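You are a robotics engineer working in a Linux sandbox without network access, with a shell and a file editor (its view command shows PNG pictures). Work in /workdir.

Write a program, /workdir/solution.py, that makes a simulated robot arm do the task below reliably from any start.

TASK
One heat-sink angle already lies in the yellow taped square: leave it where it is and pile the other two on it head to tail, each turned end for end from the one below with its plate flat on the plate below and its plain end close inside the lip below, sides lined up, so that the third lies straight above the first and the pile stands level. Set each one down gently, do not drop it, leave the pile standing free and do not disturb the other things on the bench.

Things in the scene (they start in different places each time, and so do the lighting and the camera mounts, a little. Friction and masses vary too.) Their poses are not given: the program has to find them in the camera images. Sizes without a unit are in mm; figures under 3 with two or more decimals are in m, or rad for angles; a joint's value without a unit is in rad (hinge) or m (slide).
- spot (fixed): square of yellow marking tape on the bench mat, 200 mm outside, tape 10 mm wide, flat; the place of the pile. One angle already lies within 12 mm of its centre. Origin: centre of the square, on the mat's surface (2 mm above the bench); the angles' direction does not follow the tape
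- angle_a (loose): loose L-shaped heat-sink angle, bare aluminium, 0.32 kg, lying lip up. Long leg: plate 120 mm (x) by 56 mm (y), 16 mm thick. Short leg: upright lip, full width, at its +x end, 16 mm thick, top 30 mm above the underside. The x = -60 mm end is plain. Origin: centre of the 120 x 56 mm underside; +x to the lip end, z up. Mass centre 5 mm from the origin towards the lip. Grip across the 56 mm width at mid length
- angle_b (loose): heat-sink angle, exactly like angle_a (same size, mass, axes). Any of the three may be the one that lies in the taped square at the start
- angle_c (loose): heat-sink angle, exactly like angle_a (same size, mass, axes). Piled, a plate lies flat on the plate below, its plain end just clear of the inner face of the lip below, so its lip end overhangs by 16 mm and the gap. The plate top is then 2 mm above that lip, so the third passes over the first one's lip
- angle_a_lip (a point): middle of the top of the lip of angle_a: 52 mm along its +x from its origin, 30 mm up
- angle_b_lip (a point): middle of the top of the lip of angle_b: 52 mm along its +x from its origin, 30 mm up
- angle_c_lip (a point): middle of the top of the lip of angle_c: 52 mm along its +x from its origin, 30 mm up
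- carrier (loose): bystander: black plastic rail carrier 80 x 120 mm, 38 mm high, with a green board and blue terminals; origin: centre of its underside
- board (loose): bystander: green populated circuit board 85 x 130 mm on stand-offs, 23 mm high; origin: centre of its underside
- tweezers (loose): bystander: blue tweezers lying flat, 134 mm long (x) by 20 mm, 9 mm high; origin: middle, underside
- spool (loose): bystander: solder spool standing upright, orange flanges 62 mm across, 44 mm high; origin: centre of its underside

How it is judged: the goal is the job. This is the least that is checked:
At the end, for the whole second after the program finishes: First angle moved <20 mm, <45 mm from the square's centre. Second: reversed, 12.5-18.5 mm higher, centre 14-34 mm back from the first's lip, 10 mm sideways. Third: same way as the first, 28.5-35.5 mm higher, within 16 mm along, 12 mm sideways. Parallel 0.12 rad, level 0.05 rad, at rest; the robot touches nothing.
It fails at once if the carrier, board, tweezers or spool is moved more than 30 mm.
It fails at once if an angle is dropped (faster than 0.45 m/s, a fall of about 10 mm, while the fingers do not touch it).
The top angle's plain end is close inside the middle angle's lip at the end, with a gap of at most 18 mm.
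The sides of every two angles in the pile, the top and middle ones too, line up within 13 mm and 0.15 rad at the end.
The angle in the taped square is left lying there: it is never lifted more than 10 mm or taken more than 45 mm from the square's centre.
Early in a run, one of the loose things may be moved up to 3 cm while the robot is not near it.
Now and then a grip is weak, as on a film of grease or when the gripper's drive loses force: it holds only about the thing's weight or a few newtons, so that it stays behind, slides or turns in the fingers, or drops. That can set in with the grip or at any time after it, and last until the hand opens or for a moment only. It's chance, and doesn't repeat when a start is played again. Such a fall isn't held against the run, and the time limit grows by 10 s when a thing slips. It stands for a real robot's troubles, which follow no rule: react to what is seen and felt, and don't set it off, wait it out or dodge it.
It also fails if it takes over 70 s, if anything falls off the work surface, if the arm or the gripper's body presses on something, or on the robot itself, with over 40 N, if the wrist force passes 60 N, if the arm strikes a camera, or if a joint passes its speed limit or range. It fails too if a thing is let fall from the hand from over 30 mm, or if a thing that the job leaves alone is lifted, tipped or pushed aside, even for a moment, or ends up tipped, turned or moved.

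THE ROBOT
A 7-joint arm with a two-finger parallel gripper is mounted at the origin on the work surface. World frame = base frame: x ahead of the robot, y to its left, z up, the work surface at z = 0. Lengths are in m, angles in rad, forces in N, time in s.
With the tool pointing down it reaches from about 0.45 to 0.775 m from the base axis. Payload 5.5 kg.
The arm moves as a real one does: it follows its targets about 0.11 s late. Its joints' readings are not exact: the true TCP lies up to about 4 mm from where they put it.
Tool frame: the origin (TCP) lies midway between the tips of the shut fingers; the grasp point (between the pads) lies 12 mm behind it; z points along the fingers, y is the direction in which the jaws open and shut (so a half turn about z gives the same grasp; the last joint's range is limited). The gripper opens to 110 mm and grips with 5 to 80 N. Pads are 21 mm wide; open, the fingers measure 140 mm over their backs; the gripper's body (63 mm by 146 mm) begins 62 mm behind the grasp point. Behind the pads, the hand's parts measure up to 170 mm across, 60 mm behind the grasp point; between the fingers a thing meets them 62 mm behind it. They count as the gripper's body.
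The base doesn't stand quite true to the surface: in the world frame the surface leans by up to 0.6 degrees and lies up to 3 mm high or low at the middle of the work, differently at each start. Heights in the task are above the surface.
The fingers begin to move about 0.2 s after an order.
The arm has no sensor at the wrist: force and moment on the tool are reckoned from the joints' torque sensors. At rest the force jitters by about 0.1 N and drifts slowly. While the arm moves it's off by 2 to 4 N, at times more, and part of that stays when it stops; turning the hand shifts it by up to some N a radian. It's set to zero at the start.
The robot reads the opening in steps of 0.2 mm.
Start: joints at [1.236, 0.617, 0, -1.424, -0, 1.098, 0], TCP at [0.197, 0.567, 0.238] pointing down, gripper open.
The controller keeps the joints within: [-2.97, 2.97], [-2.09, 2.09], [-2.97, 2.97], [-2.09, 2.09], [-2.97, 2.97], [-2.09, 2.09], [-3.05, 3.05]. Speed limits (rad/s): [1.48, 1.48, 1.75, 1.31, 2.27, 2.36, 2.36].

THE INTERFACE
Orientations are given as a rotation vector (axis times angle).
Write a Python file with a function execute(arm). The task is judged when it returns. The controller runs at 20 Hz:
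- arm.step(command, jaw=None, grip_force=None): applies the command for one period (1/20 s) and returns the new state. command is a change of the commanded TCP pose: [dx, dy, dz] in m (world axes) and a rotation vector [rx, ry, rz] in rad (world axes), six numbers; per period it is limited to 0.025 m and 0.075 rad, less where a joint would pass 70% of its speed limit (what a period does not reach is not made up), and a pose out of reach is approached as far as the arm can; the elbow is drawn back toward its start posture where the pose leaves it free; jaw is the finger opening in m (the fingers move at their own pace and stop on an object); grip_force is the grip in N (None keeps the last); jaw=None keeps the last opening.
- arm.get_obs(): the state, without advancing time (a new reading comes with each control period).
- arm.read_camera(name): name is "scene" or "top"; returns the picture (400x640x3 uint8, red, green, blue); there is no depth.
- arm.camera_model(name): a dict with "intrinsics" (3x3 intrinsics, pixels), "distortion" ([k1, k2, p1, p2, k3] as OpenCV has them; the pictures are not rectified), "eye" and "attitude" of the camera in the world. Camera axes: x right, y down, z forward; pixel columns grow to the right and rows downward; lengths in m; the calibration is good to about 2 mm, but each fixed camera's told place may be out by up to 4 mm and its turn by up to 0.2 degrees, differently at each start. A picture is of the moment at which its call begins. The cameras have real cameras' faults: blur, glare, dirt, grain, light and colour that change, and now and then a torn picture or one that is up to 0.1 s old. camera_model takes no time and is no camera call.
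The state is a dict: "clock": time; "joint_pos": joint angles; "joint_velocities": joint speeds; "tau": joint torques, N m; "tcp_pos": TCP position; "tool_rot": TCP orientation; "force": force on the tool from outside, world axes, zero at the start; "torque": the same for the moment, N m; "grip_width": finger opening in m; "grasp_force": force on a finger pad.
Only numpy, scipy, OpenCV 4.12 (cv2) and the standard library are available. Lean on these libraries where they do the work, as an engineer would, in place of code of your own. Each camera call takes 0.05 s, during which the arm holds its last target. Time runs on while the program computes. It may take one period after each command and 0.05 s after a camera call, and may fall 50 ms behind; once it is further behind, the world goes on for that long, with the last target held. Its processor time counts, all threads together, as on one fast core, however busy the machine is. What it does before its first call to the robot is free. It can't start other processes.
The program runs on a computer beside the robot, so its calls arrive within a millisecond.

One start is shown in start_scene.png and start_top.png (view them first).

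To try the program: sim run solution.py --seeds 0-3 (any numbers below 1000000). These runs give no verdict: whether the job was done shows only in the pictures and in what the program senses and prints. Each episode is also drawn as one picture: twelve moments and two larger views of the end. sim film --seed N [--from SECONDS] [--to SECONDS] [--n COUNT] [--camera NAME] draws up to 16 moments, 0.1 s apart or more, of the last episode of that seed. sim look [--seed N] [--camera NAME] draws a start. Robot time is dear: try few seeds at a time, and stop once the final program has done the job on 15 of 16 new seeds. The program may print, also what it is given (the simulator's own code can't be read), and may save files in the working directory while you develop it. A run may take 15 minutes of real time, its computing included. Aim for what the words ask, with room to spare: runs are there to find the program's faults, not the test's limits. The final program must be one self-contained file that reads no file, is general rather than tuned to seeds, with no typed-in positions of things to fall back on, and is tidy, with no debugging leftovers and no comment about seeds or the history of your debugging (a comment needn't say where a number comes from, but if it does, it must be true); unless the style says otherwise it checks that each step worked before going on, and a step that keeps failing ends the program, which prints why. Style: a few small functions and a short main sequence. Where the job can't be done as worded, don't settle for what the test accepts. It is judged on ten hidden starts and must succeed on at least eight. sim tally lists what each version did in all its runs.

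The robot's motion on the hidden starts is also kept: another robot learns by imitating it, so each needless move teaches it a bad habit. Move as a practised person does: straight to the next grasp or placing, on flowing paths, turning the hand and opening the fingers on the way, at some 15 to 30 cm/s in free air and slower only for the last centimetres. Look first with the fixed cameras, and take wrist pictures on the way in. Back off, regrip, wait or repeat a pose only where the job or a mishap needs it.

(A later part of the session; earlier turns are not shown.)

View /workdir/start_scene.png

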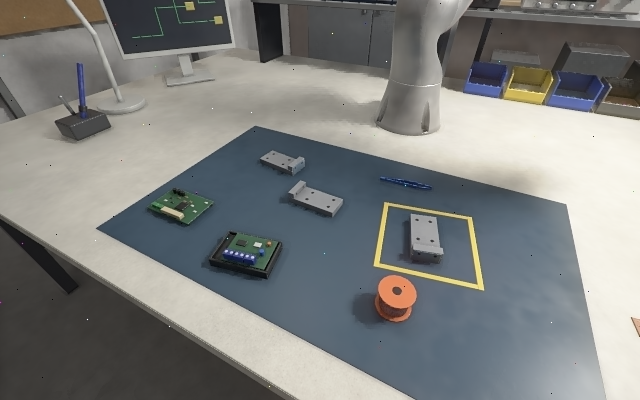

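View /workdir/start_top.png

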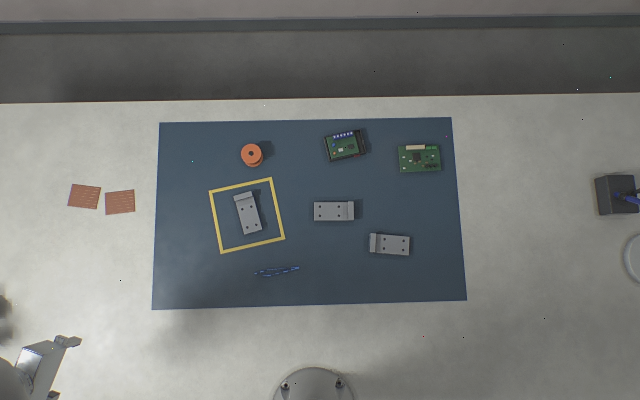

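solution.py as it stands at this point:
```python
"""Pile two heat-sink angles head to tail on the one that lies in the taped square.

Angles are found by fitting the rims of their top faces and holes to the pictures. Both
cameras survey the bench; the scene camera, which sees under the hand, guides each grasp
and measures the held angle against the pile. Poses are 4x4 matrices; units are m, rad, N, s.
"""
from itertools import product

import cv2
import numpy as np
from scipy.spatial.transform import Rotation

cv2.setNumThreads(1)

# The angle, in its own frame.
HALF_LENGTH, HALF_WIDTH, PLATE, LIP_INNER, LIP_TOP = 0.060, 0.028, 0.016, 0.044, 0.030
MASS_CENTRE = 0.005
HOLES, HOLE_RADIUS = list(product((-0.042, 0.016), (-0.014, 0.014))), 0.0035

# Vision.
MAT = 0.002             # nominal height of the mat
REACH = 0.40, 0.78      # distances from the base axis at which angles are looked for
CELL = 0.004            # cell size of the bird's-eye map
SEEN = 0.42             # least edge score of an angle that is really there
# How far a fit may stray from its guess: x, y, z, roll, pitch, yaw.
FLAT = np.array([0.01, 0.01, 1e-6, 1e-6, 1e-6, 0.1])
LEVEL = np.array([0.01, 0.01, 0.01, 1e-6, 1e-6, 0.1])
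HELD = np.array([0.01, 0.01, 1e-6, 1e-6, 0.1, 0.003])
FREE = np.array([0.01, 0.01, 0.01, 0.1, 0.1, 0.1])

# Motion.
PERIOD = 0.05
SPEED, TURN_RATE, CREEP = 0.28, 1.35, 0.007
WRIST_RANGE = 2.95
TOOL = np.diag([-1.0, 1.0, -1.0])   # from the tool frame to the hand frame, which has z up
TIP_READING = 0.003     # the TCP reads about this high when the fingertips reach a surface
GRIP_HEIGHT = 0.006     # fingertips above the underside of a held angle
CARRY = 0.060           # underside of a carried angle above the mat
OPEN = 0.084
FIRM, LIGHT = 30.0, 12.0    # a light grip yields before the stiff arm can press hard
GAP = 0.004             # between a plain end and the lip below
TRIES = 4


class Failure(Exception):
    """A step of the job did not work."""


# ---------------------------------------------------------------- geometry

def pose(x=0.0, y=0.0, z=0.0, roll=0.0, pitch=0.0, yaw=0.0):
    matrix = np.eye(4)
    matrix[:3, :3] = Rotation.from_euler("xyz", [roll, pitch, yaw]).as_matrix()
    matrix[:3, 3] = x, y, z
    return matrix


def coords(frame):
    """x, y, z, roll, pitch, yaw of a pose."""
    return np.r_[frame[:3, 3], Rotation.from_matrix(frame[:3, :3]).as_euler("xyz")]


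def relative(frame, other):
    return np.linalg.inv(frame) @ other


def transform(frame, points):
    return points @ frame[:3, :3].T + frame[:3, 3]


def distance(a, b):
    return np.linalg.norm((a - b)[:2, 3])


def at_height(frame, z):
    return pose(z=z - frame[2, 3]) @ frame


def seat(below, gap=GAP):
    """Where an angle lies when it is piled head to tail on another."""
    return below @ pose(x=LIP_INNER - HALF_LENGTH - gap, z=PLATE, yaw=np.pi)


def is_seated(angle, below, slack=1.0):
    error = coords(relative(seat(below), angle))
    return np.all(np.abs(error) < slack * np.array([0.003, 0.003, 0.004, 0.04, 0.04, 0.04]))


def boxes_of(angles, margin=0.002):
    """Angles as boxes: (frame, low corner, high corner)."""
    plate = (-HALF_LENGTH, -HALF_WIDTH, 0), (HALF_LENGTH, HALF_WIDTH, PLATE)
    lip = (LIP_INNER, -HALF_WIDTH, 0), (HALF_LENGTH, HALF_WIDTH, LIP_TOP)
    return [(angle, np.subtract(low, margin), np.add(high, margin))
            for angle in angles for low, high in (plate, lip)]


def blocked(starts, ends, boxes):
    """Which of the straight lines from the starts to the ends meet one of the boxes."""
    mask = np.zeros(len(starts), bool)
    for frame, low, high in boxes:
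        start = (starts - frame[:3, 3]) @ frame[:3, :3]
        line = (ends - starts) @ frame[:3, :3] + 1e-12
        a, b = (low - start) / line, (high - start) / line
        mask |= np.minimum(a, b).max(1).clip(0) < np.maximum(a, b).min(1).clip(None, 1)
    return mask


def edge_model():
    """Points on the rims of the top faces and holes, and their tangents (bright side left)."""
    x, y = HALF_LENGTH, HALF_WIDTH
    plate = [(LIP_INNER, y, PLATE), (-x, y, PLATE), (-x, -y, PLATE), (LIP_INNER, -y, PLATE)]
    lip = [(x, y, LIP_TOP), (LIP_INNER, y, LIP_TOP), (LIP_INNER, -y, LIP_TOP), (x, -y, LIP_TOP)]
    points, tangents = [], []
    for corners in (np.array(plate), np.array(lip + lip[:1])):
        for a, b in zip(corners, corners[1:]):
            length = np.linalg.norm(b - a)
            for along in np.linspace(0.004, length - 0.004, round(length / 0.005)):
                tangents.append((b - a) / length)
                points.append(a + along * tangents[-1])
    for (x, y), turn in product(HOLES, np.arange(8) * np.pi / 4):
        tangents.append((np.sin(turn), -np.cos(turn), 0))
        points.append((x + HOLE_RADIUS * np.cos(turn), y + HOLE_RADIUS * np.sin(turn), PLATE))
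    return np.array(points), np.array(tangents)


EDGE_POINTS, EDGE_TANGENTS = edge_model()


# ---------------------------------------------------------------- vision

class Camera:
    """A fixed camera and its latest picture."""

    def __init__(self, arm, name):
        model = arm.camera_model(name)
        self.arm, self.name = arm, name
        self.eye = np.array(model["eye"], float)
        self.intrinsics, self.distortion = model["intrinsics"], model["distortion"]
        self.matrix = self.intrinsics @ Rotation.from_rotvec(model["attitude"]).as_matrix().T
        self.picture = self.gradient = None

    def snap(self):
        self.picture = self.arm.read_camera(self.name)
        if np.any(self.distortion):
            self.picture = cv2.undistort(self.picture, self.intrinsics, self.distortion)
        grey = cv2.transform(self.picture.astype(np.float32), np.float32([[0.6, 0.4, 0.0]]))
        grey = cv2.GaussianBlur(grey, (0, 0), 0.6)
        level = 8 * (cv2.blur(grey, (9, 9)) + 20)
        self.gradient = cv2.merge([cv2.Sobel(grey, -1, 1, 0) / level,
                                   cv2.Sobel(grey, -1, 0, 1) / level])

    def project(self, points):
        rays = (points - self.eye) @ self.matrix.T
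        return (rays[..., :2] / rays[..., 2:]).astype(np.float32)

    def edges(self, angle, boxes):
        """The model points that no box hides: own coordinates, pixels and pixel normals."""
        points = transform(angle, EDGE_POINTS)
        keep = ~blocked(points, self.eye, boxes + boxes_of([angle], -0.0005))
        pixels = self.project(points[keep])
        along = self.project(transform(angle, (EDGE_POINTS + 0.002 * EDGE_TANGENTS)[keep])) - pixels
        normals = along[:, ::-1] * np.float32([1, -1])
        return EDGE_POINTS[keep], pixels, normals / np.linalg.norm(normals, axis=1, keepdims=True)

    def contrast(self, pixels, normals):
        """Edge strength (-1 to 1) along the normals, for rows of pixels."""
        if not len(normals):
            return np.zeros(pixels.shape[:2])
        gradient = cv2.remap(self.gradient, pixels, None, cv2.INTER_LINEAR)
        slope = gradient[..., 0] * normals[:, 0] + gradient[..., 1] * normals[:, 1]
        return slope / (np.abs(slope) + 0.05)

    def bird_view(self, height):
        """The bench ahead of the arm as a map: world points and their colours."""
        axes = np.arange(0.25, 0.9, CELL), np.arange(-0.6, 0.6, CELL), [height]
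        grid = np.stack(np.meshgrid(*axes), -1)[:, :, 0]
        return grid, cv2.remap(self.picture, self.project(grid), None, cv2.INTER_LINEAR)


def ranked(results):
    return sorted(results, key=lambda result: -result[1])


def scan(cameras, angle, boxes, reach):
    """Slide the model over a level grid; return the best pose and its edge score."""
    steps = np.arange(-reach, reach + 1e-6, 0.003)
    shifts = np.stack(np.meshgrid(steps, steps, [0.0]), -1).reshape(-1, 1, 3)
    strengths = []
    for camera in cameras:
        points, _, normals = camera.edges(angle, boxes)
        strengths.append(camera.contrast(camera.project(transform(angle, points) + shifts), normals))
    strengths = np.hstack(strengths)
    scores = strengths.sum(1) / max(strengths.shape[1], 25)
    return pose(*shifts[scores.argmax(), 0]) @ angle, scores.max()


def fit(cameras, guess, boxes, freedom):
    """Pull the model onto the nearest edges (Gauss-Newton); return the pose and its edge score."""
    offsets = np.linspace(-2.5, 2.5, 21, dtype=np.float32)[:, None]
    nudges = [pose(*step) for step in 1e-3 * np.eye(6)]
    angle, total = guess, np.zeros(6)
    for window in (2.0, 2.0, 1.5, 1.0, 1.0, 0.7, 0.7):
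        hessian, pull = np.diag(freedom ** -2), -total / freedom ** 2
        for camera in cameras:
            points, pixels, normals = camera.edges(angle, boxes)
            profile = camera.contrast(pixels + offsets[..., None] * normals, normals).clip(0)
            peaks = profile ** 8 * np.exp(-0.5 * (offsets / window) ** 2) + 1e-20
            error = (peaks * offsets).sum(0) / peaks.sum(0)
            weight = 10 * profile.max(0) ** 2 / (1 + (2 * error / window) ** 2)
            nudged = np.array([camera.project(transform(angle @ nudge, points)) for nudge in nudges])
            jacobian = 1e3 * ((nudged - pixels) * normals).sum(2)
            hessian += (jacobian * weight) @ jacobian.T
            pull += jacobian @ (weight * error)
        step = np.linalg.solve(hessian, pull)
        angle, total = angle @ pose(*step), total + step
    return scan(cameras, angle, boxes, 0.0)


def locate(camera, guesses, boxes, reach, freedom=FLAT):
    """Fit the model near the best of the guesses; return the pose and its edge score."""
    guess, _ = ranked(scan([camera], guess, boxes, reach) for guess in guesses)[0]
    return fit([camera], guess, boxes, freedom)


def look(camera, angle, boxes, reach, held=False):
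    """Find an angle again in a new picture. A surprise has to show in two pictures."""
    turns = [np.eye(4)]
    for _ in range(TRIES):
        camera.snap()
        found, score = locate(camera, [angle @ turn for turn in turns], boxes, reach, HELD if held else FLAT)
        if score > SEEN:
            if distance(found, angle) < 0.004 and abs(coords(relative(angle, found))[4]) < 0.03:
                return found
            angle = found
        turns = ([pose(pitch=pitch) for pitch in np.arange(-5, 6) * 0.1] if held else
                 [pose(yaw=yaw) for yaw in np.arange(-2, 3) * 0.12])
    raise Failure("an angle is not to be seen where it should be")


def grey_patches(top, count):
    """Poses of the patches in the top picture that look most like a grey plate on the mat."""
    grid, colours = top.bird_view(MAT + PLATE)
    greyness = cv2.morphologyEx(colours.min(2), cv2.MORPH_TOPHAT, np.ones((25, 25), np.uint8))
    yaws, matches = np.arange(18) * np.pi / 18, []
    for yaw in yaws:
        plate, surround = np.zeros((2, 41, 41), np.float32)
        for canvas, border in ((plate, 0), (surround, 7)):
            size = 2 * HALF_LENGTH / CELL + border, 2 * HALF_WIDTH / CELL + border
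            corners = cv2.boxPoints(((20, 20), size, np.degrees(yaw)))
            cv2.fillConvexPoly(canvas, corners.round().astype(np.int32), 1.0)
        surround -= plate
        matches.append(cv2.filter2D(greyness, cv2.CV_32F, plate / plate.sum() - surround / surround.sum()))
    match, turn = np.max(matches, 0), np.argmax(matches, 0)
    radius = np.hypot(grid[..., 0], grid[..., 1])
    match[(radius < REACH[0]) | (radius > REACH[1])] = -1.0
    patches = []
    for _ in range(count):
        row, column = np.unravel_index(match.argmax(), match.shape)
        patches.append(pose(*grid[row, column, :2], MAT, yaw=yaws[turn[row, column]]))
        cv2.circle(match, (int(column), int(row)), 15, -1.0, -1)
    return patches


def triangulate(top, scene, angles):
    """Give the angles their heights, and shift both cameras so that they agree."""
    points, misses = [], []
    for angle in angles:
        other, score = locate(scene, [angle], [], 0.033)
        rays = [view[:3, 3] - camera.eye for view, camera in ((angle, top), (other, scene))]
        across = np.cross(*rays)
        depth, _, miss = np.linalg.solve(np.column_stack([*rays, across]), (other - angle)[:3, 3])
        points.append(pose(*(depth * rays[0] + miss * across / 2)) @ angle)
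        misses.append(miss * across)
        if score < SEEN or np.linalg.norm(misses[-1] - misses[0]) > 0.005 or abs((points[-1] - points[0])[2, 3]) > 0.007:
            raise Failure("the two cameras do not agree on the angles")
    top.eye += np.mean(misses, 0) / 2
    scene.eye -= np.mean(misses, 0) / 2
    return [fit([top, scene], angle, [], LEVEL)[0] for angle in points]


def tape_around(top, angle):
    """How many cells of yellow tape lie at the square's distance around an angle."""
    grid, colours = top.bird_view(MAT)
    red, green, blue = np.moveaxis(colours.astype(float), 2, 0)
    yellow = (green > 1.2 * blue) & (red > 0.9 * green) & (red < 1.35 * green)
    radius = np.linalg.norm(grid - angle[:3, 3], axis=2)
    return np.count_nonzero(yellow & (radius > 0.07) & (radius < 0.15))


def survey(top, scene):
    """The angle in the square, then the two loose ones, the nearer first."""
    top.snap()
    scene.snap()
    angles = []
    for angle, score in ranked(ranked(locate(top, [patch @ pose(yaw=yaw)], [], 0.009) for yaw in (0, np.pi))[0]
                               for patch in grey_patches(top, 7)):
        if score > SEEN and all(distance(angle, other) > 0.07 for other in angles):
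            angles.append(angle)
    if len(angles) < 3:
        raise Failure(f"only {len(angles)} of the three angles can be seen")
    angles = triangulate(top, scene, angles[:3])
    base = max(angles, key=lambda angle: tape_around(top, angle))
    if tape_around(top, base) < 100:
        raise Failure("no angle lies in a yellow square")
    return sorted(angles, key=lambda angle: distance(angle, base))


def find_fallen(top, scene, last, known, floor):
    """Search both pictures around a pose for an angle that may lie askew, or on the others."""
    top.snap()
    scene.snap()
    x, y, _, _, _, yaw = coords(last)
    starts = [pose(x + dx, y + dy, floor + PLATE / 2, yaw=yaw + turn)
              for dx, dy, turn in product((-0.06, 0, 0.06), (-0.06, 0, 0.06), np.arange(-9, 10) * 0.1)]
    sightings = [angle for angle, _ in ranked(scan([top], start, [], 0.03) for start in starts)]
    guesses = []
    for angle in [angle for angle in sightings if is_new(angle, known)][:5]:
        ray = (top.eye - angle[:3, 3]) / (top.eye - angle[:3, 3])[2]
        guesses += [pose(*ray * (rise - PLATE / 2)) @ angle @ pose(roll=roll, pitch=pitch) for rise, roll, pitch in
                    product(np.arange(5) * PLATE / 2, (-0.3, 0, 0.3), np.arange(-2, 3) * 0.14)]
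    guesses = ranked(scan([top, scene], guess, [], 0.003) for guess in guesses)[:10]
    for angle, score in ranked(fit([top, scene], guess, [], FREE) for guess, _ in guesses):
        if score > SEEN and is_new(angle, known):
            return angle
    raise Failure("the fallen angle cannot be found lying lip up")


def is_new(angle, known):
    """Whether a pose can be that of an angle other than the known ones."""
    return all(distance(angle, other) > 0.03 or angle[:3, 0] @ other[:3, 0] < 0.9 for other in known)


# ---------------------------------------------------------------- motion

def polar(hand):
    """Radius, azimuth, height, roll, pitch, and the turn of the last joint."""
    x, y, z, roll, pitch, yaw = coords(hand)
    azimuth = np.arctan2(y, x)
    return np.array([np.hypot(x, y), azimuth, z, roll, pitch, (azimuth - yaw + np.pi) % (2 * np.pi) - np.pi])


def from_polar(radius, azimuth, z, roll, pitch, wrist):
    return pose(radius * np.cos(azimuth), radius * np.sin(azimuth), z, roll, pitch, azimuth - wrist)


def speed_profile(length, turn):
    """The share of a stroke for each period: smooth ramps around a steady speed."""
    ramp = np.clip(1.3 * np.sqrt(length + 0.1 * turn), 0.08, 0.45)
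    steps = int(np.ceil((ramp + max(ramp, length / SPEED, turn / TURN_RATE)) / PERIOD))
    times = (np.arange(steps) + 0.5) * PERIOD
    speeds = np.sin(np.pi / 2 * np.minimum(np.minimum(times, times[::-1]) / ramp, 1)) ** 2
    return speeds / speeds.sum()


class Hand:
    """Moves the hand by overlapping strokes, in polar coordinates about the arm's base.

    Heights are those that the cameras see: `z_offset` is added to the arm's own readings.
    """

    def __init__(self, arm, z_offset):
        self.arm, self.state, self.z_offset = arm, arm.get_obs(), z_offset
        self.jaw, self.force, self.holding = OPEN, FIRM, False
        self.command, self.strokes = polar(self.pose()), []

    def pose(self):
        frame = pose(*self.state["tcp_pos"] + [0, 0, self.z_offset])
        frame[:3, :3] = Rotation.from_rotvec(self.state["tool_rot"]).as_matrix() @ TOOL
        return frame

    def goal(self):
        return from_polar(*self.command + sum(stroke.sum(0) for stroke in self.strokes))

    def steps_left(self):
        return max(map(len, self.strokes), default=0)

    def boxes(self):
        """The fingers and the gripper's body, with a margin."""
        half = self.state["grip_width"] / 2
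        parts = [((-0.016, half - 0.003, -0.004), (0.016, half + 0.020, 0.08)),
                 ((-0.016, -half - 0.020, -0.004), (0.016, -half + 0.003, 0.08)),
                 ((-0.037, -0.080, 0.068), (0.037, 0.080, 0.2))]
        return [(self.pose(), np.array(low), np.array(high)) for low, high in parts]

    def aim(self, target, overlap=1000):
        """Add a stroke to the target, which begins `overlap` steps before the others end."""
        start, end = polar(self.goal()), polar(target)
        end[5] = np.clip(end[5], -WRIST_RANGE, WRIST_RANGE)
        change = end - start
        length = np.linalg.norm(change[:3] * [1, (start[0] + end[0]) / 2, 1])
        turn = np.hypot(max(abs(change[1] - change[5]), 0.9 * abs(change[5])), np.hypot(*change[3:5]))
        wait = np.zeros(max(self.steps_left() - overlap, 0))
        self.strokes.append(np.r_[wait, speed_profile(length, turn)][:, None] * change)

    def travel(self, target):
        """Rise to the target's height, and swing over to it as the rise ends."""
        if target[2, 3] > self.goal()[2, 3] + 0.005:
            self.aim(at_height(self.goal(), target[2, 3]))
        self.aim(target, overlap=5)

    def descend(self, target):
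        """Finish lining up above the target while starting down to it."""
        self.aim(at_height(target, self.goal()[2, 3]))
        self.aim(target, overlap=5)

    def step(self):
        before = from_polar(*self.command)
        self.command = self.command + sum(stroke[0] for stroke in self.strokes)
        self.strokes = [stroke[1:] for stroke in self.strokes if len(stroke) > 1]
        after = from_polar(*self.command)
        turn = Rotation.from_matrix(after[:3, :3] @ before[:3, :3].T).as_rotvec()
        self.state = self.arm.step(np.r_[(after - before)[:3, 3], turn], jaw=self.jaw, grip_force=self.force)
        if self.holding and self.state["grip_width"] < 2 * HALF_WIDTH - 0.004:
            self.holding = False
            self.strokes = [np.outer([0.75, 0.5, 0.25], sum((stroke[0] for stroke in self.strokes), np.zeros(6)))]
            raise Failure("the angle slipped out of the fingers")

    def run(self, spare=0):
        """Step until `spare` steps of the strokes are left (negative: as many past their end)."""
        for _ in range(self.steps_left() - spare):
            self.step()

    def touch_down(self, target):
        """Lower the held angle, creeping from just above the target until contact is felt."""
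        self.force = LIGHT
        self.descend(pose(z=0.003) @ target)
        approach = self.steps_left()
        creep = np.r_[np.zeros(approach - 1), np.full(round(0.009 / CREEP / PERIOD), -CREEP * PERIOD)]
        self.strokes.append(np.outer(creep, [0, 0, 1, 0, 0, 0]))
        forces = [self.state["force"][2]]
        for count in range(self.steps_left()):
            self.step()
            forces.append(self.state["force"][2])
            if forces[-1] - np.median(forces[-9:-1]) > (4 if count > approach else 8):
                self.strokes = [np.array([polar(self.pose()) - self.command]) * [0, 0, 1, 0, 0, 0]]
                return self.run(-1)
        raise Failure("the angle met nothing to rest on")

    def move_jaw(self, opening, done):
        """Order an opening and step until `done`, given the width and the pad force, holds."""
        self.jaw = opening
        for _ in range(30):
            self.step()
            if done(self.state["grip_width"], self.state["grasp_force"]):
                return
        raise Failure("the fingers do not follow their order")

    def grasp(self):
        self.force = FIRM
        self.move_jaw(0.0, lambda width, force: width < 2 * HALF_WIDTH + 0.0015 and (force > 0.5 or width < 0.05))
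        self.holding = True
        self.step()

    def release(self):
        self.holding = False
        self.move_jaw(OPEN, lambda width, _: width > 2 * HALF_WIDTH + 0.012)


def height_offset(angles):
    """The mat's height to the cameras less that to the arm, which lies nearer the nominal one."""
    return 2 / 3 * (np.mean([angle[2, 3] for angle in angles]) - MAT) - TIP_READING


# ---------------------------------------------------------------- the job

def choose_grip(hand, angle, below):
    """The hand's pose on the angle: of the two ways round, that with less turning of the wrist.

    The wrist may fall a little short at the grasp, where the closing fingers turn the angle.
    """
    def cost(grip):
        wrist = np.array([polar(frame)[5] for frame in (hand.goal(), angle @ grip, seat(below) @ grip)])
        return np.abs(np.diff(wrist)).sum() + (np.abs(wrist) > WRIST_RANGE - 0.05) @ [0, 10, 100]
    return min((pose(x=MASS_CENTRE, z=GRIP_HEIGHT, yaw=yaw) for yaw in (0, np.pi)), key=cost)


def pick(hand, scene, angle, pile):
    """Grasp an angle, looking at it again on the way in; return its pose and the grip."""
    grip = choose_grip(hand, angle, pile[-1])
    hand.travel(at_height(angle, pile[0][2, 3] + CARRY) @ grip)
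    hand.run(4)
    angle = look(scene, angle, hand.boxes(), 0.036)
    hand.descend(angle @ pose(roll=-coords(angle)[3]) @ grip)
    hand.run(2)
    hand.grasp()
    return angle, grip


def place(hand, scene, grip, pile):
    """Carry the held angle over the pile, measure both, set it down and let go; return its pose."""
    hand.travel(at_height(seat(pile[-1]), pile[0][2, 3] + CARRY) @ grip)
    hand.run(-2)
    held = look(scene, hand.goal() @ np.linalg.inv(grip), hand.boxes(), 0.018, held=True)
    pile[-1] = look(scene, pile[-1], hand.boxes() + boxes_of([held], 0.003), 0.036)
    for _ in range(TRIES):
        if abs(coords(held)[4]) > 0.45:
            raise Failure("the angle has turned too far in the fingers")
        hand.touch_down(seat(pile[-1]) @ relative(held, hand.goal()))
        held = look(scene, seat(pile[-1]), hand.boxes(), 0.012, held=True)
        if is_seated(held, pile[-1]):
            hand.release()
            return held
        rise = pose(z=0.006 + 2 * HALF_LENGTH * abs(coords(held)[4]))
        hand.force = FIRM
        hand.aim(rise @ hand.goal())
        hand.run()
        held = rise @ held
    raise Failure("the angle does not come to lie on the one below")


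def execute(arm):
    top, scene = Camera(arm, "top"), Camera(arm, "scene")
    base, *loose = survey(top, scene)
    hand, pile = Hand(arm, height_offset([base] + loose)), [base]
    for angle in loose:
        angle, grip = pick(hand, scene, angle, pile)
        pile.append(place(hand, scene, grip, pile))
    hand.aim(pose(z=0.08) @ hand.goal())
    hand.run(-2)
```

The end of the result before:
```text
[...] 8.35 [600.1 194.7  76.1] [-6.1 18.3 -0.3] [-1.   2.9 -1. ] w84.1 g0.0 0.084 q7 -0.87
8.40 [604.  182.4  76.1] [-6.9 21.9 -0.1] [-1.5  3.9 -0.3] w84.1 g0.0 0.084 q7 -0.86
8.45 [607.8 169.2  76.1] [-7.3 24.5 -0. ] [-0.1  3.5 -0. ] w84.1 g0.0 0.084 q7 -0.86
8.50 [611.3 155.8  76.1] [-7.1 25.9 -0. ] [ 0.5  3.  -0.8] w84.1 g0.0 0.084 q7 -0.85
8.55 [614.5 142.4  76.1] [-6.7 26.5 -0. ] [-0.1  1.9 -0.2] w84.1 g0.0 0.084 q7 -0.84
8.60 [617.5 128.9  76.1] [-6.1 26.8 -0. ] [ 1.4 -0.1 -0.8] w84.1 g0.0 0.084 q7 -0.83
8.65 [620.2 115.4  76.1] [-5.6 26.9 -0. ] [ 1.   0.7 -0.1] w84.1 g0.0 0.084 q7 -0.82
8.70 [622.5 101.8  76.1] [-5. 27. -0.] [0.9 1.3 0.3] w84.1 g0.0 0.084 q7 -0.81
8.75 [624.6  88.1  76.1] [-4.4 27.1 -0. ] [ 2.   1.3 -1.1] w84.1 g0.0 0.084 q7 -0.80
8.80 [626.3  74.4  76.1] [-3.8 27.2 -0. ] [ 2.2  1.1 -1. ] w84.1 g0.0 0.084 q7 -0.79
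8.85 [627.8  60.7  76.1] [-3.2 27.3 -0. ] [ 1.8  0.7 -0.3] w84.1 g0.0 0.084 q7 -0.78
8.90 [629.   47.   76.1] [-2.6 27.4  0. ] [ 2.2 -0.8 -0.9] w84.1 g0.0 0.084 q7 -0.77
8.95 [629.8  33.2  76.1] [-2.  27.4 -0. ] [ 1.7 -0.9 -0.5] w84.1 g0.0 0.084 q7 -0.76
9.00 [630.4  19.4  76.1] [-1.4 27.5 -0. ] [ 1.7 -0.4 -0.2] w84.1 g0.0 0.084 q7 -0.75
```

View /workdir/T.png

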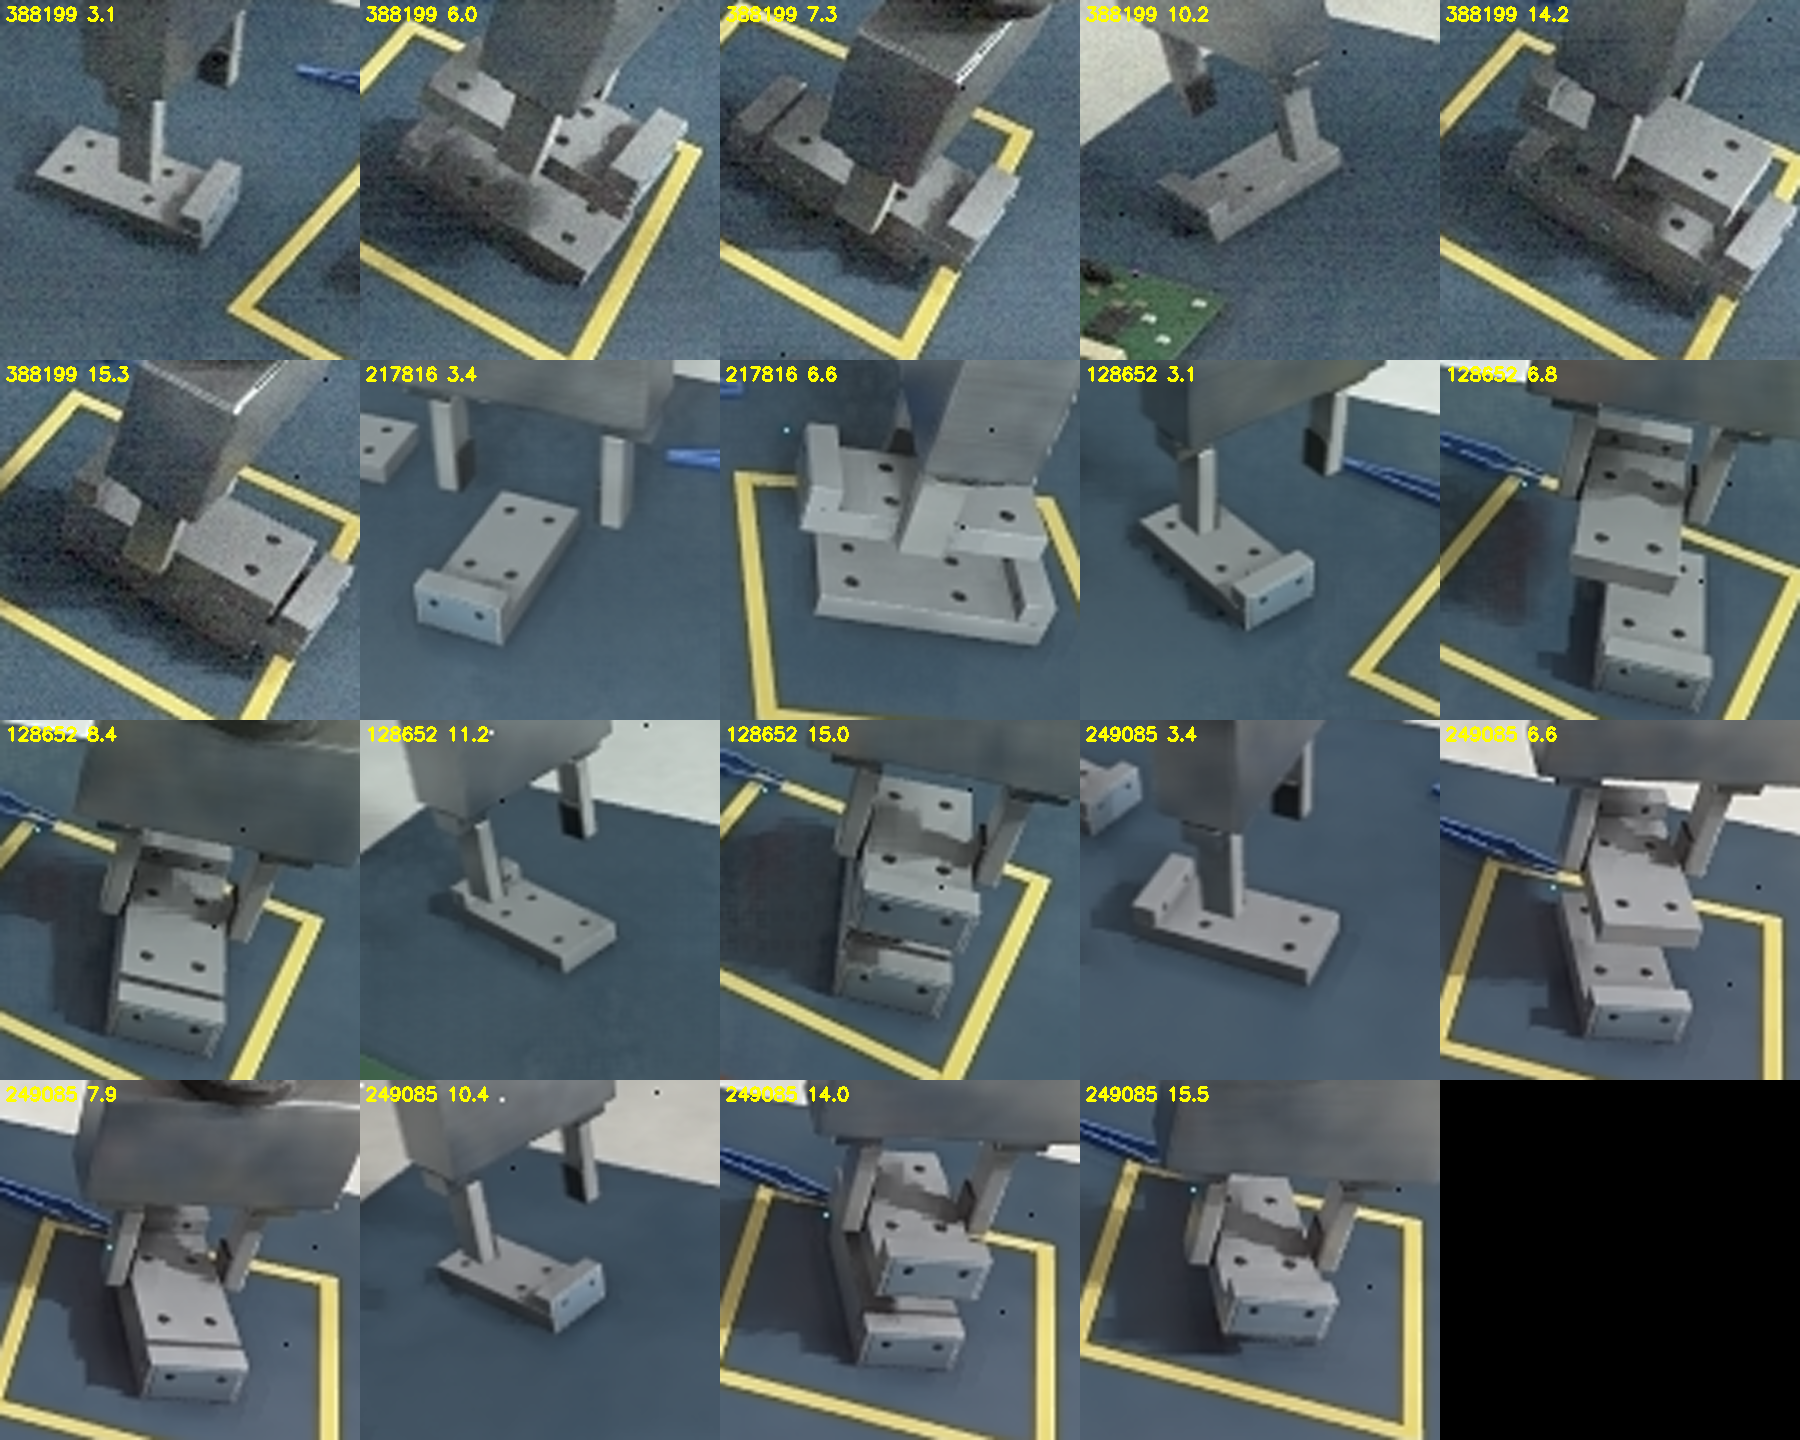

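```bash
cd /workdir; python3 - <<'E'
s=open('solution.py').read()
def rep(a,b,new):
    global s
    i=s.index(a); j=s.index(b,i); s=s[:i]+new+s[j:]
s=s.replace('''HOLES, HOLE_RADIUS = list(product((-0.042, 0.016), (-0.014, 0.014))), 0.0035
''','''PLATE_HOLES_X, HOLES_Y, LIP_HOLES_Z, HOLE_RADIUS = (-0.042, 0.016), (-0.014, 0.014), 0.022, 0.0035
''')
rep('def edge_model','# ---------------------------------------------------------------- vision','''def edge_model():
    """Points on the edges and hole rims: position, tangent, and the normals of the faces
    to their left and right (a hole has no face to its right)."""
    ex, ey, ez = np.eye(3)
    outline = np.array([(-HALF_LENGTH, 0, 0), (-HALF_LENGTH, 0, PLATE), (LIP_INNER, 0, PLATE),
                        (LIP_INNER, 0, LIP_TOP), (HALF_LENGTH, 0, LIP_TOP), (HALF_LENGTH, 0, 0)])
    sides = np.roll(outline, -1, 0) - outline
    normals = np.cross(sides, ey) / np.linalg.norm(sides, axis=1, keepdims=True)
    half, edges, rows = HALF_WIDTH * ey, [], []
    for i, (corner, side, normal) in enumerate(zip(outline, sides, normals)):
        edges += [(corner - half, side, normal, -ey), (corner + half + side, -side, normal, ey)]
        if i != 2:      # the inner corner is lost in its own shade
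            edges.append((corner + half, -2 * half, normal, normals[i - 1]))
    for start, side, left, right in edges:
        length = np.linalg.norm(side)
        rows += [(start + side * along / length, side / length, left, right)
                 for along in np.linspace(0.004, length - 0.004, round(length / 0.007))]
    holes = [((x, y, PLATE), ez) for x, y in product(PLATE_HOLES_X, HOLES_Y)]
    holes += [((x, y, LIP_HOLES_Z), normal) for (x, normal), y in
              product(((LIP_INNER, -ex), (HALF_LENGTH, ex)), HOLES_Y)]
    for (centre, normal), turn in product(holes, np.arange(8) * np.pi / 4):
        spoke = np.cos(turn) * ey + np.sin(turn) * np.cross(normal, ey)
        rows.append((centre + HOLE_RADIUS * spoke, np.cross(spoke, normal), normal, np.zeros(3)))
    return np.array(rows).swapaxes(0, 1)


EDGE_POINTS, EDGE_TANGENTS, LEFT_FACES, RIGHT_FACES = edge_model()
MIX=[0.6,0.4,0.0]; ALPHA=(0.0,0.8); SAT=0.05


''')
s=s.replace("np.float32([[0.6, 0.4, 0.0]])","np.float32([MIX])")
rep('    def edges(','    def bird_view','''    def edges(self, angle, boxes):
        """The model points in view: own coordinates, pixels, pixel normals towards the
        angle's inside, and whether each lies on a crease between two visible faces."""
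        points = transform(angle, EDGE_POINTS)
        view = (self.eye - points) @ angle[:3, :3]
        left, right = ((faces * view).sum(1) > 0.1 for faces in (LEFT_FACES, RIGHT_FACES))
        keep = (left | right) & ~blocked(points, self.eye, boxes + boxes_of([angle], -0.0005))
        pixels = self.project(points[keep])
        steps = np.where(left, 0.002, -0.002)[:, None] * EDGE_TANGENTS
        along = self.project(transform(angle, (EDGE_POINTS + steps)[keep])) - pixels
        normals = along[:, ::-1] * np.float32([1, -1]) / np.linalg.norm(along, axis=1, keepdims=True)
        return EDGE_POINTS[keep], pixels, normals, (left & right)[keep]

    def contrast(self, pixels, normals, creases):
        """Edge strength, up to 1, for rows of pixels. Either side of a crease may be the brighter."""
        if not len(normals):
            return np.zeros(pixels.shape[:2])
        gradient = cv2.remap(self.gradient, pixels, None, cv2.INTER_LINEAR)
        slope = gradient[..., 0] * normals[:, 0] + gradient[..., 1] * normals[:, 1]
        slope = np.maximum(slope, -slope*np.float32(np.where(creases, ALPHA[1], ALPHA[0])))
        return slope / (np.abs(slope) + SAT)

''')
s=s.replace("points, _, normals = camera.edges","points, _, normals, creases = camera.edges").replace("+ shifts), normals))","+ shifts), normals, creases))")
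s=s.replace("points, pixels, normals = camera.edges","points, pixels, normals, creases = camera.edges").replace("* normals, normals).clip(0)","* normals, normals, creases)")
rep('def look(','def grey_patches','''def look(camera, angle, boxes, reach, held=False):
    """Find an angle again in a new picture.

    It has moved, or turned in the fingers, only if that fits clearly better and shows twice.
    """
    for _ in range(TRIES):
        camera.snap()
        found, score = locate(camera, [angle], boxes, 0.009 if held else 0.003, HELD if held else FLAT)
        ...
    raise Failure("an angle is not to be seen where it should be")


''')
open('work.py','w').write(s)
E
cat > cases.py <<'E'
# offline look cases rebuilt from the recorded runs
import pickle,sys,importlib,numpy as np
import work as W
from work import *
np.set_printoptions(precision=1,suppress=True,linewidth=170)
U=np.array([1e3]*3+[57.3]*3)
class A:
    def __init__(s,f): s.log,s.pics,s.M=pickle.load(open(f,'rb'));s.i=0
    def camera_model(s,n):return s.M[n]
    def read_camera(s,n): s.i+=1; return s.pics[s.i-1][2]
    def get_obs(s): return s.pics[s.i-1][1]
out=[]
for f in sys.argv[1:]:
    a=A(f);top,sc=Camera(a,'top'),Camera(a,'scene');an=survey(top,sc);zo=height_offset(an);last=None
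    while a.i<len(a.pics):
        n,o,p=a.pics[a.i]
        if n=='top':break
        sc.snap();h=Hand(a,zo)
        if last is not None and np.linalg.norm(o['tcp_pos']-last)<.01:continue
        last=o['tcp_pos']
        if o['grip_width']>.07: gs=[min(an[1:],key=lambda x:distance(x,h.pose()))];r=.036
        else: gs=[h.pose()@np.linalg.inv(pose(x=.005,z=.006,yaw=y)) for y in (0,np.pi)];r=.009
        t,s=ranked(locate(sc,[g],h.boxes(),r) for g in gs)[0]
        g=min(gs,key=lambda g:np.abs(g-t).sum())
        print(f,'%.1f'%o['clock'],coords(relative(g,t))*U,'%.2f'%s)
        out.append((f,o['clock'],a.M['scene'],sc.eye.copy(),p,t,h.boxes()))
        if o['clock']<7.1 and o['grip_width']<.07:
            b=h.boxes()+boxes_of([t],.003);t,s=locate(sc,[an[0]],b,.036);print('   base',coords(relative(an[0],t))*U,'%.2f'%s)
            out.append((f,o['clock'],a.M['scene'],sc.eye.copy(),p,t,b))
        if o['clock']<4:
            t,s=locate(sc,[an[0]],h.boxes(),.036);print('   base early',coords(relative(an[0],t))*U,'%.2f'%s)
pickle.dump(out,open('cases.pkl','wb'))
E
OMP_NUM_THREADS=1 python3 cases.py data/r388199.pkl data/r217816.pkl data/r128652.pkl data/r249085.pkl
```

```text
data/r388199.pkl 3.1 [ 0.  -0.1 -0.   0.  -0.  -0.1] 0.58
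   base early [-15.    4.5  -0.   -0.   -0.    0.2] 0.66
data/r388199.pkl 6.0 [-1.8 12.6 -0.   0.   0.  -0.2] 0.48
   base [-15.2   4.1   0.   -0.   -0.    0. ] 0.54
data/r388199.pkl 7.3 [-1.4 -2.6 -0.   0.  -0.   0.9] 0.62
data/r388199.pkl 10.2 [-0.6  0.1 -0.   0.   0.   0.1] 0.56
data/r388199.pkl 14.2 [ 1.1  2.7  0.  -0.  -0.   2. ] 0.61
data/r388199.pkl 15.3 [ 2.3  1.5 -0.  -0.   0.   2.3] 0.62
data/r217816.pkl 3.4 [ 0.2 -0.2  0.  -0.   0.   0.2] 0.67
   base early [-0.4  0.1 -0.   0.  -0.   0.2] 0.68
data/r217816.pkl 6.6 [ 0.1 -2.4 -0.   0.   0.  -0.5] 0.68
   base [-0.3  0.4 -0.  -0.  -0.   0.1] 0.66
data/r128652.pkl 3.1 [-0.2  0.2 -0.   0.  -0.  -0.1] 0.61
   base early [11.3 25.3  0.   0.  -0.   0.2] 0.69
data/r128652.pkl 6.8 [-6.6  1.9  0.   0.  -0.  -0.8] 0.65
   base [11.2 25.3  0.   0.   0.  -0. ] 0.64
data/r128652.pkl 8.4 [-6.   2.2 -0.1 -0.   0.  -0.9] 0.70
data/r128652.pkl 11.2 [-0.9 -0.5 -0.  -0.   0.  -0.3] 0.58
data/r128652.pkl 15.0 [ 7.5 -2.  -0.1 -0.   0.  -0.7] 0.62
data/r249085.pkl 3.4 [-0.2 -0.   0.  -0.  -0.   0.1] 0.56
   base early [-0.2 -0.1 -0.   0.  -0.  -0.1] 0.65
data/r249085.pkl 6.6 [-0.   1.6 -0.   0.  -0.  -0.1] 0.60
   base [-0.3  0.4 -0.   0.   0.  -0.7] 0.67
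data/r249085.pkl 7.9 [-0.2  1.9  0.   0.   0.   0.4] 0.66
data/r249085.pkl 10.4 [ 0.   0.1  0.   0.  -0.  -0. ] 0.54
data/r249085.pkl 14.0 [ 2.  -1.7 -0.  -0.   0.  -0.2] 0.59
data/r249085.pkl 15.5 [ 3.3 -1.2 -0.1  0.   0.  -1.8] 0.61
```

```bash
cd /workdir; cat > ev.py <<'E'
import pickle,numpy as np,work as W
from work import *
np.set_printoptions(precision=2,suppress=True,linewidth=200)
C=pickle.load(open('cases.pkl','rb'))
class A:
    def __init__(s,m,p):s.m=m;s.p=p
    def camera_model(s,n):return s.m
    def read_camera(s,n):return s.p
def margins(hw=1):
    R=[]
    for f,t,m,eye,p,T,b in C:
        c=Camera(A(m,p),'scene');c.eye=eye;c.snap()
        if '388199' in f and abs(t-6)<.1 and T[2,3]>.05: T=T@pose(y=-.0158)
        T=fit([c],T,b,FLAT)[0]
        st=np.arange(-.03,.0301,.0015);sh=np.stack(np.meshgrid(st,st,[0.]),-1).reshape(-1,1,3)
        pts,_,n,cr=c.edges(T,b)
        hole=(np.abs(np.abs(pts[:,1])-.014)<.004)&(((np.abs(pts[:,0])<.05)&(np.abs(pts[:,0]-.044)>1e-6))|((pts[:,2]>.017)&(pts[:,2]<.027)))
        w=np.where(hole,hw,1.)
        s=c.contrast(c.project(transform(T,pts)+sh),n,cr)@w/w.sum();d=np.linalg.norm(sh[:,0],axis=1)
        R.append((s[d<.003].max(),s[d>.006].max()))
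    R=np.array(R);r=R[:,1]/R[:,0];return 'true min %.2f mean %.2f false max %.2f  ratio worst'%(R[:,0].min(),R[:,0].mean(),R[:,1].max()),np.sort(r)[-4:],'%.2f'%r.mean()
for mix in ([.6,.4,0],[1,0,0],[1,.3,-.4]):
  for al in ((-1,.8),(0,.8),(-1,-1),(0,0),(.5,.8),(-1,.4)):
    for hw in (1,2.5):
      W.MIX=mix;W.ALPHA=al;print(mix,al,hw,*margins(hw))
W.MIX=[1,0,0];W.ALPHA=(-1,.8)
for sat in (.02,.1,.2):W.SAT=sat;print(sat,*margins(2.5))
E
OMP_NUM_THREADS=1 python3 ev.py
```

```text
[0.6, 0.4, 0] (-1, 0.8) 1 true min 0.35 mean 0.57 false max 0.55  ratio worst [0.86 0.88 0.99 1.17] 0.69
[0.6, 0.4, 0] (-1, 0.8) 2.5 true min 0.38 mean 0.59 false max 0.55  ratio worst [0.74 0.85 0.99 1.09] 0.61
[0.6, 0.4, 0] (0, 0.8) 1 true min 0.49 mean 0.61 false max 0.55  ratio worst [0.81 0.86 0.89 0.9 ] 0.74
[0.6, 0.4, 0] (0, 0.8) 2.5 true min 0.51 mean 0.63 false max 0.55  ratio worst [0.79 0.81 0.88 0.9 ] 0.67
[0.6, 0.4, 0] (-1, -1) 1 true min 0.33 mean 0.51 false max 0.49  ratio worst [0.85 0.86 0.91 1.07] 0.69
[0.6, 0.4, 0] (-1, -1) 2.5 true min 0.35 mean 0.55 false max 0.47  ratio worst [0.72 0.76 0.85 1.03] 0.59
[0.6, 0.4, 0] (0, 0) 1 true min 0.47 mean 0.58 false max 0.54  ratio worst [0.82 0.84 0.85 0.87] 0.73
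[0.6, 0.4, 0] (0, 0) 2.5 true min 0.48 mean 0.61 false max 0.51  ratio worst [0.77 0.77 0.84 0.86] 0.67
[0.6, 0.4, 0] (0.5, 0.8) 1 true min 0.58 mean 0.65 false max 0.61  ratio worst [0.85 0.86 0.87 0.88] 0.79
[0.6, 0.4, 0] (0.5, 0.8) 2.5 true min 0.57 mean 0.65 false max 0.57  ratio worst [0.81 0.82 0.84 0.85] 0.76
[0.6, 0.4, 0] (-1, 0.4) 1 true min 0.35 mean 0.56 false max 0.54  ratio worst [0.85 0.87 0.96 1.15] 0.69
[0.6, 0.4, 0] (-1, 0.4) 2.5 true min 0.38 mean 0.58 false max 0.54  ratio worst [0.73 0.84 0.96 1.08] 0.60
[1, 0, 0] (-1, 0.8) 1 true min 0.36 mean 0.58 false max 0.56  ratio worst [0.87 0.91 0.98 1.14] 0.70
[1, 0, 0] (-1, 0.8) 2.5 true min 0.39 mean 0.59 false max 0.56  ratio worst [0.74 0.85 0.98 1.06] 0.61
[1, 0, 0] (0, 0.8) 1 true min 0.50 mean 0.62 false max 0.56  ratio worst [0.83 0.89 0.89 0.89] 0.74
[1, 0, 0] (0, 0.8) 2.5 true min 0.52 mean 0.63 false max 0.56  ratio worst [0.79 0.83 0.87 0.89] 0.68
[1, 0, 0] (-1, -1) 1 true min 0.34 mean 0.52 false max 0.49  ratio worst [0.85 0.88 0.92 1.04] 0.70
[1, 0, 0] (-1, -1) 2.5 true min 0.36 mean 0.55 false max 0.48  ratio worst [0.72 0.77 0.85 0.99] 0.59
[1, 0, 0] (0, 0) 1 true min 0.48 mean 0.59 false max 0.54  ratio worst [0.82 0.84 0.86 0.88] 0.74
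[1, 0, 0] (0, 0) 2.5 true min 0.49 mean 0.61 false max 0.52  ratio worst [0.77 0.79 0.84 0.85] 0.67
[1, 0, 0] (0.5, 0.8) 1 true min 0.59 mean 0.65 false max 0.61  ratio worst [0.87 0.87 0.87 0.88] 0.79
[1, 0, 0] (0.5, 0.8) 2.5 true min 0.57 mean 0.66 false max 0.58  ratio worst [0.82 0.83 0.85 0.85] 0.76
[1, 0, 0] (-1, 0.4) 1 true min 0.36 mean 0.57 false max 0.54  ratio worst [0.85 0.88 0.96 1.13] 0.69
[1, 0, 0] (-1, 0.4) 2.5 true min 0.39 mean 0.59 false max 0.54  ratio worst [0.74 0.85 0.96 1.05] 0.61
[1, 0.3, -0.4] (-1, 0.8) 1 true min 0.36 mean 0.58 false max 0.56  ratio worst [0.86 0.89 0.98 1.1 ] 0.70
[1, 0.3, -0.4] (-1, 0.8) 2.5 true min 0.39 mean 0.60 false max 0.56  ratio worst [0.74 0.87 0.98 1.03] 0.61
[1, 0.3, -0.4] (0, 0.8) 1 true min 0.50 mean 0.62 false max 0.56  ratio worst [0.85 0.88 0.9  0.92] 0.74
[1, 0.3, -0.4] (0, 0.8) 2.5 true min 0.51 mean 0.63 false max 0.56  ratio worst [0.79 0.85 0.86 0.9 ] 0.68
[1, 0.3, -0.4] (-1, -1) 1 true min 0.35 mean 0.52 false max 0.49  ratio worst [0.83 0.84 0.9  0.99] 0.70
[1, 0.3, -0.4] (-1, -1) 2.5 true min 0.36 mean 0.56 false max 0.48  ratio worst [0.74 0.78 0.84 0.96] 0.59
[1, 0.3, -0.4] (0, 0) 1 true min 0.49 mean 0.59 false max 0.54  ratio worst [0.81 0.84 0.85 0.91] 0.74
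[1, 0.3, -0.4] (0, 0) 2.5 true min 0.50 mean 0.61 false max 0.53  ratio worst [0.76 0.81 0.84 0.84] 0.68
[1, 0.3, -0.4] (0.5, 0.8) 1 true min 0.58 mean 0.65 false max 0.61  ratio worst [0.87 0.87 0.88 0.93] 0.80
[1, 0.3, -0.4] (0.5, 0.8) 2.5 true min 0.57 mean 0.66 false max 0.60  ratio worst [0.85 0.86 0.86 0.86] 0.77
[1, 0.3, -0.4] (-1, 0.4) 1 true min 0.36 mean 0.58 false max 0.55  ratio worst [0.85 0.87 0.95 1.08] 0.69
[1, 0.3, -0.4] (-1, 0.4) 2.5 true min 0.39 mean 0.59 false max 0.55  ratio worst [0.73 0.86 0.95 1.02] 0.61
0.02 true min 0.47 mean 0.72 false max 0.68  ratio worst [0.79 0.91 1.   1.15] 0.66
0.1 true min 0.29 mean 0.47 false max 0.44  ratio worst [0.72 0.83 0.97 1.07] 0.58
0.2 true min 0.21 mean 0.34 false max 0.32  ratio worst [0.7  0.8  0.98 1.05] 0.56
```

```bash
cd /workdir; cat > ev.py <<'E'
import pickle,numpy as np,work as W,cv2
from work import *
np.set_printoptions(precision=2,suppress=True,linewidth=200)
C=pickle.load(open('cases.pkl','rb'))
class A:
    def __init__(s,m,p):s.m=m;s.p=p
    def camera_model(s,n):return s.m
    def read_camera(s,n):return s.p
H=np.array([(x,y,.016) for x in(-.042,.016) for y in(-.014,.014)]+[(x,y,.022) for x in(.044,.06) for y in(-.014,.014)])
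def margins(hw,rad,sat,bl,step=.0015,nh=8):
    R=[]
    for f,t,m,eye,p,T,b in C:
        c=Camera(A(m,p),'scene');c.eye=eye;c.snap()
        g=cv2.GaussianBlur(p.astype(np.float32)@np.float32(W.MIX),(0,0),.6)
        y,x=np.mgrid[-3:4,-3:4];ring=(np.abs(np.hypot(x,y)-rad)<.5).astype(np.uint8)
        sp=((cv2.erode(g,ring)-g)/(cv2.blur(g,(9,9))+20)).clip(0);sp=cv2.GaussianBlur(sp,(0,0),bl);sp=sp/(sp+sat)
        if '388199' in f and abs(t-6)<.1 and T[2,3]>.05: T=T@pose(y=-.0158)
        T=fit([c],T,b,FLAT)[0]
        st=np.arange(-.03,.0301,step)+step/2;sh=np.stack(np.meshgrid(st,st,[0.]),-1).reshape(-1,1,3)
        pts,_,n,cr=c.edges(T,b)
        h=transform(T,H[:nh]);h=h[~blocked(h,c.eye,b+boxes_of([T],-.0005))]
        s=c.contrast(c.project(transform(T,pts)+sh),n,cr).sum(1)+hw*cv2.remap(sp,c.project(h+sh),None,1).sum(1);s/=len(pts)+hw*len(h)
        d=np.linalg.norm(sh[:,0],axis=1)
        R.append((s[d<.003].max(),s[d>.006].max()))
    R=np.array(R);r=R[:,1]/R[:,0];return 'true min %.2f mean %.2f false max %.2f  ratio worst'%(R[:,0].min(),R[:,0].mean(),R[:,1].max()),np.sort(r)[-4:],'%.2f'%r.mean()
for al in ((0,.8),(0,0)):
  W.ALPHA=al
  for hw in (15,30):
    for rad in (2.2,3):
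      for sat in (.02,.05):
        for step in (.002,.003):
          print(al,hw,rad,sat,step,*margins(hw,rad,sat,.7,step))
print(margins(20,2.2,.02,.7,.002,4))
E
OMP_NUM_THREADS=1 python3 ev.py
```

```text
(0, 0.8) 15 2.2 0.02 0.002 true min 0.33 mean 0.61 false max 0.47  ratio worst [0.69 0.73 0.89 0.96] 0.59
(0, 0.8) 15 2.2 0.02 0.003 true min 0.33 mean 0.58 false max 0.49  ratio worst [0.76 0.77 0.93 0.99] 0.62
(0, 0.8) 15 2.2 0.05 0.002 true min 0.33 mean 0.54 false max 0.41  ratio worst [0.67 0.71 0.87 0.9 ] 0.59
(0, 0.8) 15 2.2 0.05 0.003 true min 0.32 mean 0.52 false max 0.42  ratio worst [0.73 0.76 0.9  0.93] 0.61
(0, 0.8) 15 3 0.02 0.002 true min 0.34 mean 0.63 false max 0.52  ratio worst [0.7  0.72 0.94 1.02] 0.62
(0, 0.8) 15 3 0.02 0.003 true min 0.34 mean 0.61 false max 0.50  ratio worst [0.77 0.77 0.96 0.98] 0.63
(0, 0.8) 15 3 0.05 0.002 true min 0.33 mean 0.58 false max 0.45  ratio worst [0.66 0.7  0.86 0.9 ] 0.59
(0, 0.8) 15 3 0.05 0.003 true min 0.33 mean 0.56 false max 0.44  ratio worst [0.73 0.77 0.89 0.93] 0.61
(0, 0.8) 30 2.2 0.02 0.002 true min 0.25 mean 0.61 false max 0.51  ratio worst [0.68 0.76 1.09 1.33] 0.62
(0, 0.8) 30 2.2 0.02 0.003 true min 0.25 mean 0.58 false max 0.51  ratio worst [0.76 0.77 1.14 1.36] 0.64
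(0, 0.8) 30 2.2 0.05 0.002 true min 0.25 mean 0.52 false max 0.40  ratio worst [0.65 0.72 0.9  1.11] 0.59
(0, 0.8) 30 2.2 0.05 0.003 true min 0.24 mean 0.49 false max 0.40  ratio worst [0.73 0.73 0.93 1.2 ] 0.62
(0, 0.8) 30 3 0.02 0.002 true min 0.26 mean 0.64 false max 0.55  ratio worst [0.71 0.72 1.25 1.4 ] 0.65
(0, 0.8) 30 3 0.02 0.003 true min 0.27 mean 0.62 false max 0.53  ratio worst [0.75 0.76 1.28 1.37] 0.66
(0, 0.8) 30 3 0.05 0.002 true min 0.25 mean 0.57 false max 0.45  ratio worst [0.64 0.68 1.07 1.1 ] 0.60
(0, 0.8) 30 3 0.05 0.003 true min 0.25 mean 0.55 false max 0.45  ratio worst [0.7  0.75 1.04 1.18] 0.62
(0, 0) 15 2.2 0.02 0.002 true min 0.33 mean 0.59 false max 0.46  ratio worst [0.7  0.71 0.83 0.94] 0.58
(0, 0) 15 2.2 0.02 0.003 true min 0.33 mean 0.56 false max 0.49  ratio worst [0.74 0.77 0.9  0.95] 0.61
(0, 0) 15 2.2 0.05 0.002 true min 0.33 mean 0.53 false max 0.40  ratio worst [0.66 0.68 0.83 0.84] 0.58
(0, 0) 15 2.2 0.05 0.003 true min 0.32 mean 0.50 false max 0.42  ratio worst [0.73 0.73 0.85 0.87] 0.60
(0, 0) 15 3 0.02 0.002 true min 0.34 mean 0.61 false max 0.50  ratio worst [0.7  0.7  0.91 0.93] 0.60
(0, 0) 15 3 0.02 0.003 true min 0.34 mean 0.59 false max 0.49  ratio worst [0.76 0.77 0.92 0.92] 0.62
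(0, 0) 15 3 0.05 0.002 true min 0.33 mean 0.56 false max 0.44  ratio worst [0.66 0.66 0.83 0.85] 0.58
(0, 0) 15 3 0.05 0.003 true min 0.33 mean 0.55 false max 0.44  ratio worst [0.73 0.74 0.85 0.87] 0.59
(0, 0) 30 2.2 0.02 0.002 true min 0.25 mean 0.60 false max 0.50  ratio worst [0.67 0.76 1.04 1.3 ] 0.61
(0, 0) 30 2.2 0.02 0.003 true min 0.25 mean 0.57 false max 0.51  ratio worst [0.75 0.77 1.14 1.32] 0.63
(0, 0) 30 2.2 0.05 0.002 true min 0.25 mean 0.51 false max 0.40  ratio worst [0.64 0.71 0.84 1.08] 0.58
(0, 0) 30 2.2 0.05 0.003 true min 0.24 mean 0.48 false max 0.40  ratio worst [0.71 0.73 0.92 1.16] 0.60
(0, 0) 30 3 0.02 0.002 true min 0.26 mean 0.62 false max 0.54  ratio worst [0.7  0.7  1.23 1.31] 0.64
(0, 0) 30 3 0.02 0.003 true min 0.27 mean 0.61 false max 0.53  ratio worst [0.76 0.76 1.24 1.3 ] 0.65
(0, 0) 30 3 0.05 0.002 true min 0.25 mean 0.56 false max 0.44  ratio worst [0.64 0.65 0.98 1.07] 0.59
(0, 0) 30 3 0.05 0.003 true min 0.25 mean 0.54 false max 0.45  ratio worst [0.73 0.73 0.97 1.14] 0.60
Traceback (most recent call last):
  File "/workdir/ev.py", line 33, in <module>
    print(margins(20,2.2,.02,.7,.002,4))
          ~~~~~~~^^^^^^^^^^^^^^^^^^^^^^
  File "/workdir/ev.py", line 22, in margins
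    s=c.contrast(c.project(transform(T,pts)+sh),n,cr).sum(1)+hw*cv2.remap(sp,c.project(h+sh),None,1).sum(1);s/=len(pts)+hw*len(h)
                                                                ~~~~~~~~~^^^^^^^^^^^^^^^^^^^^^^^^^^^
cv2.error: OpenCV(4.12.0) /io/opencv/modules/imgproc/src/imgwarp.cpp:1703: error: (-215:Assertion failed) !_map1.empty() in function 'remap'
```

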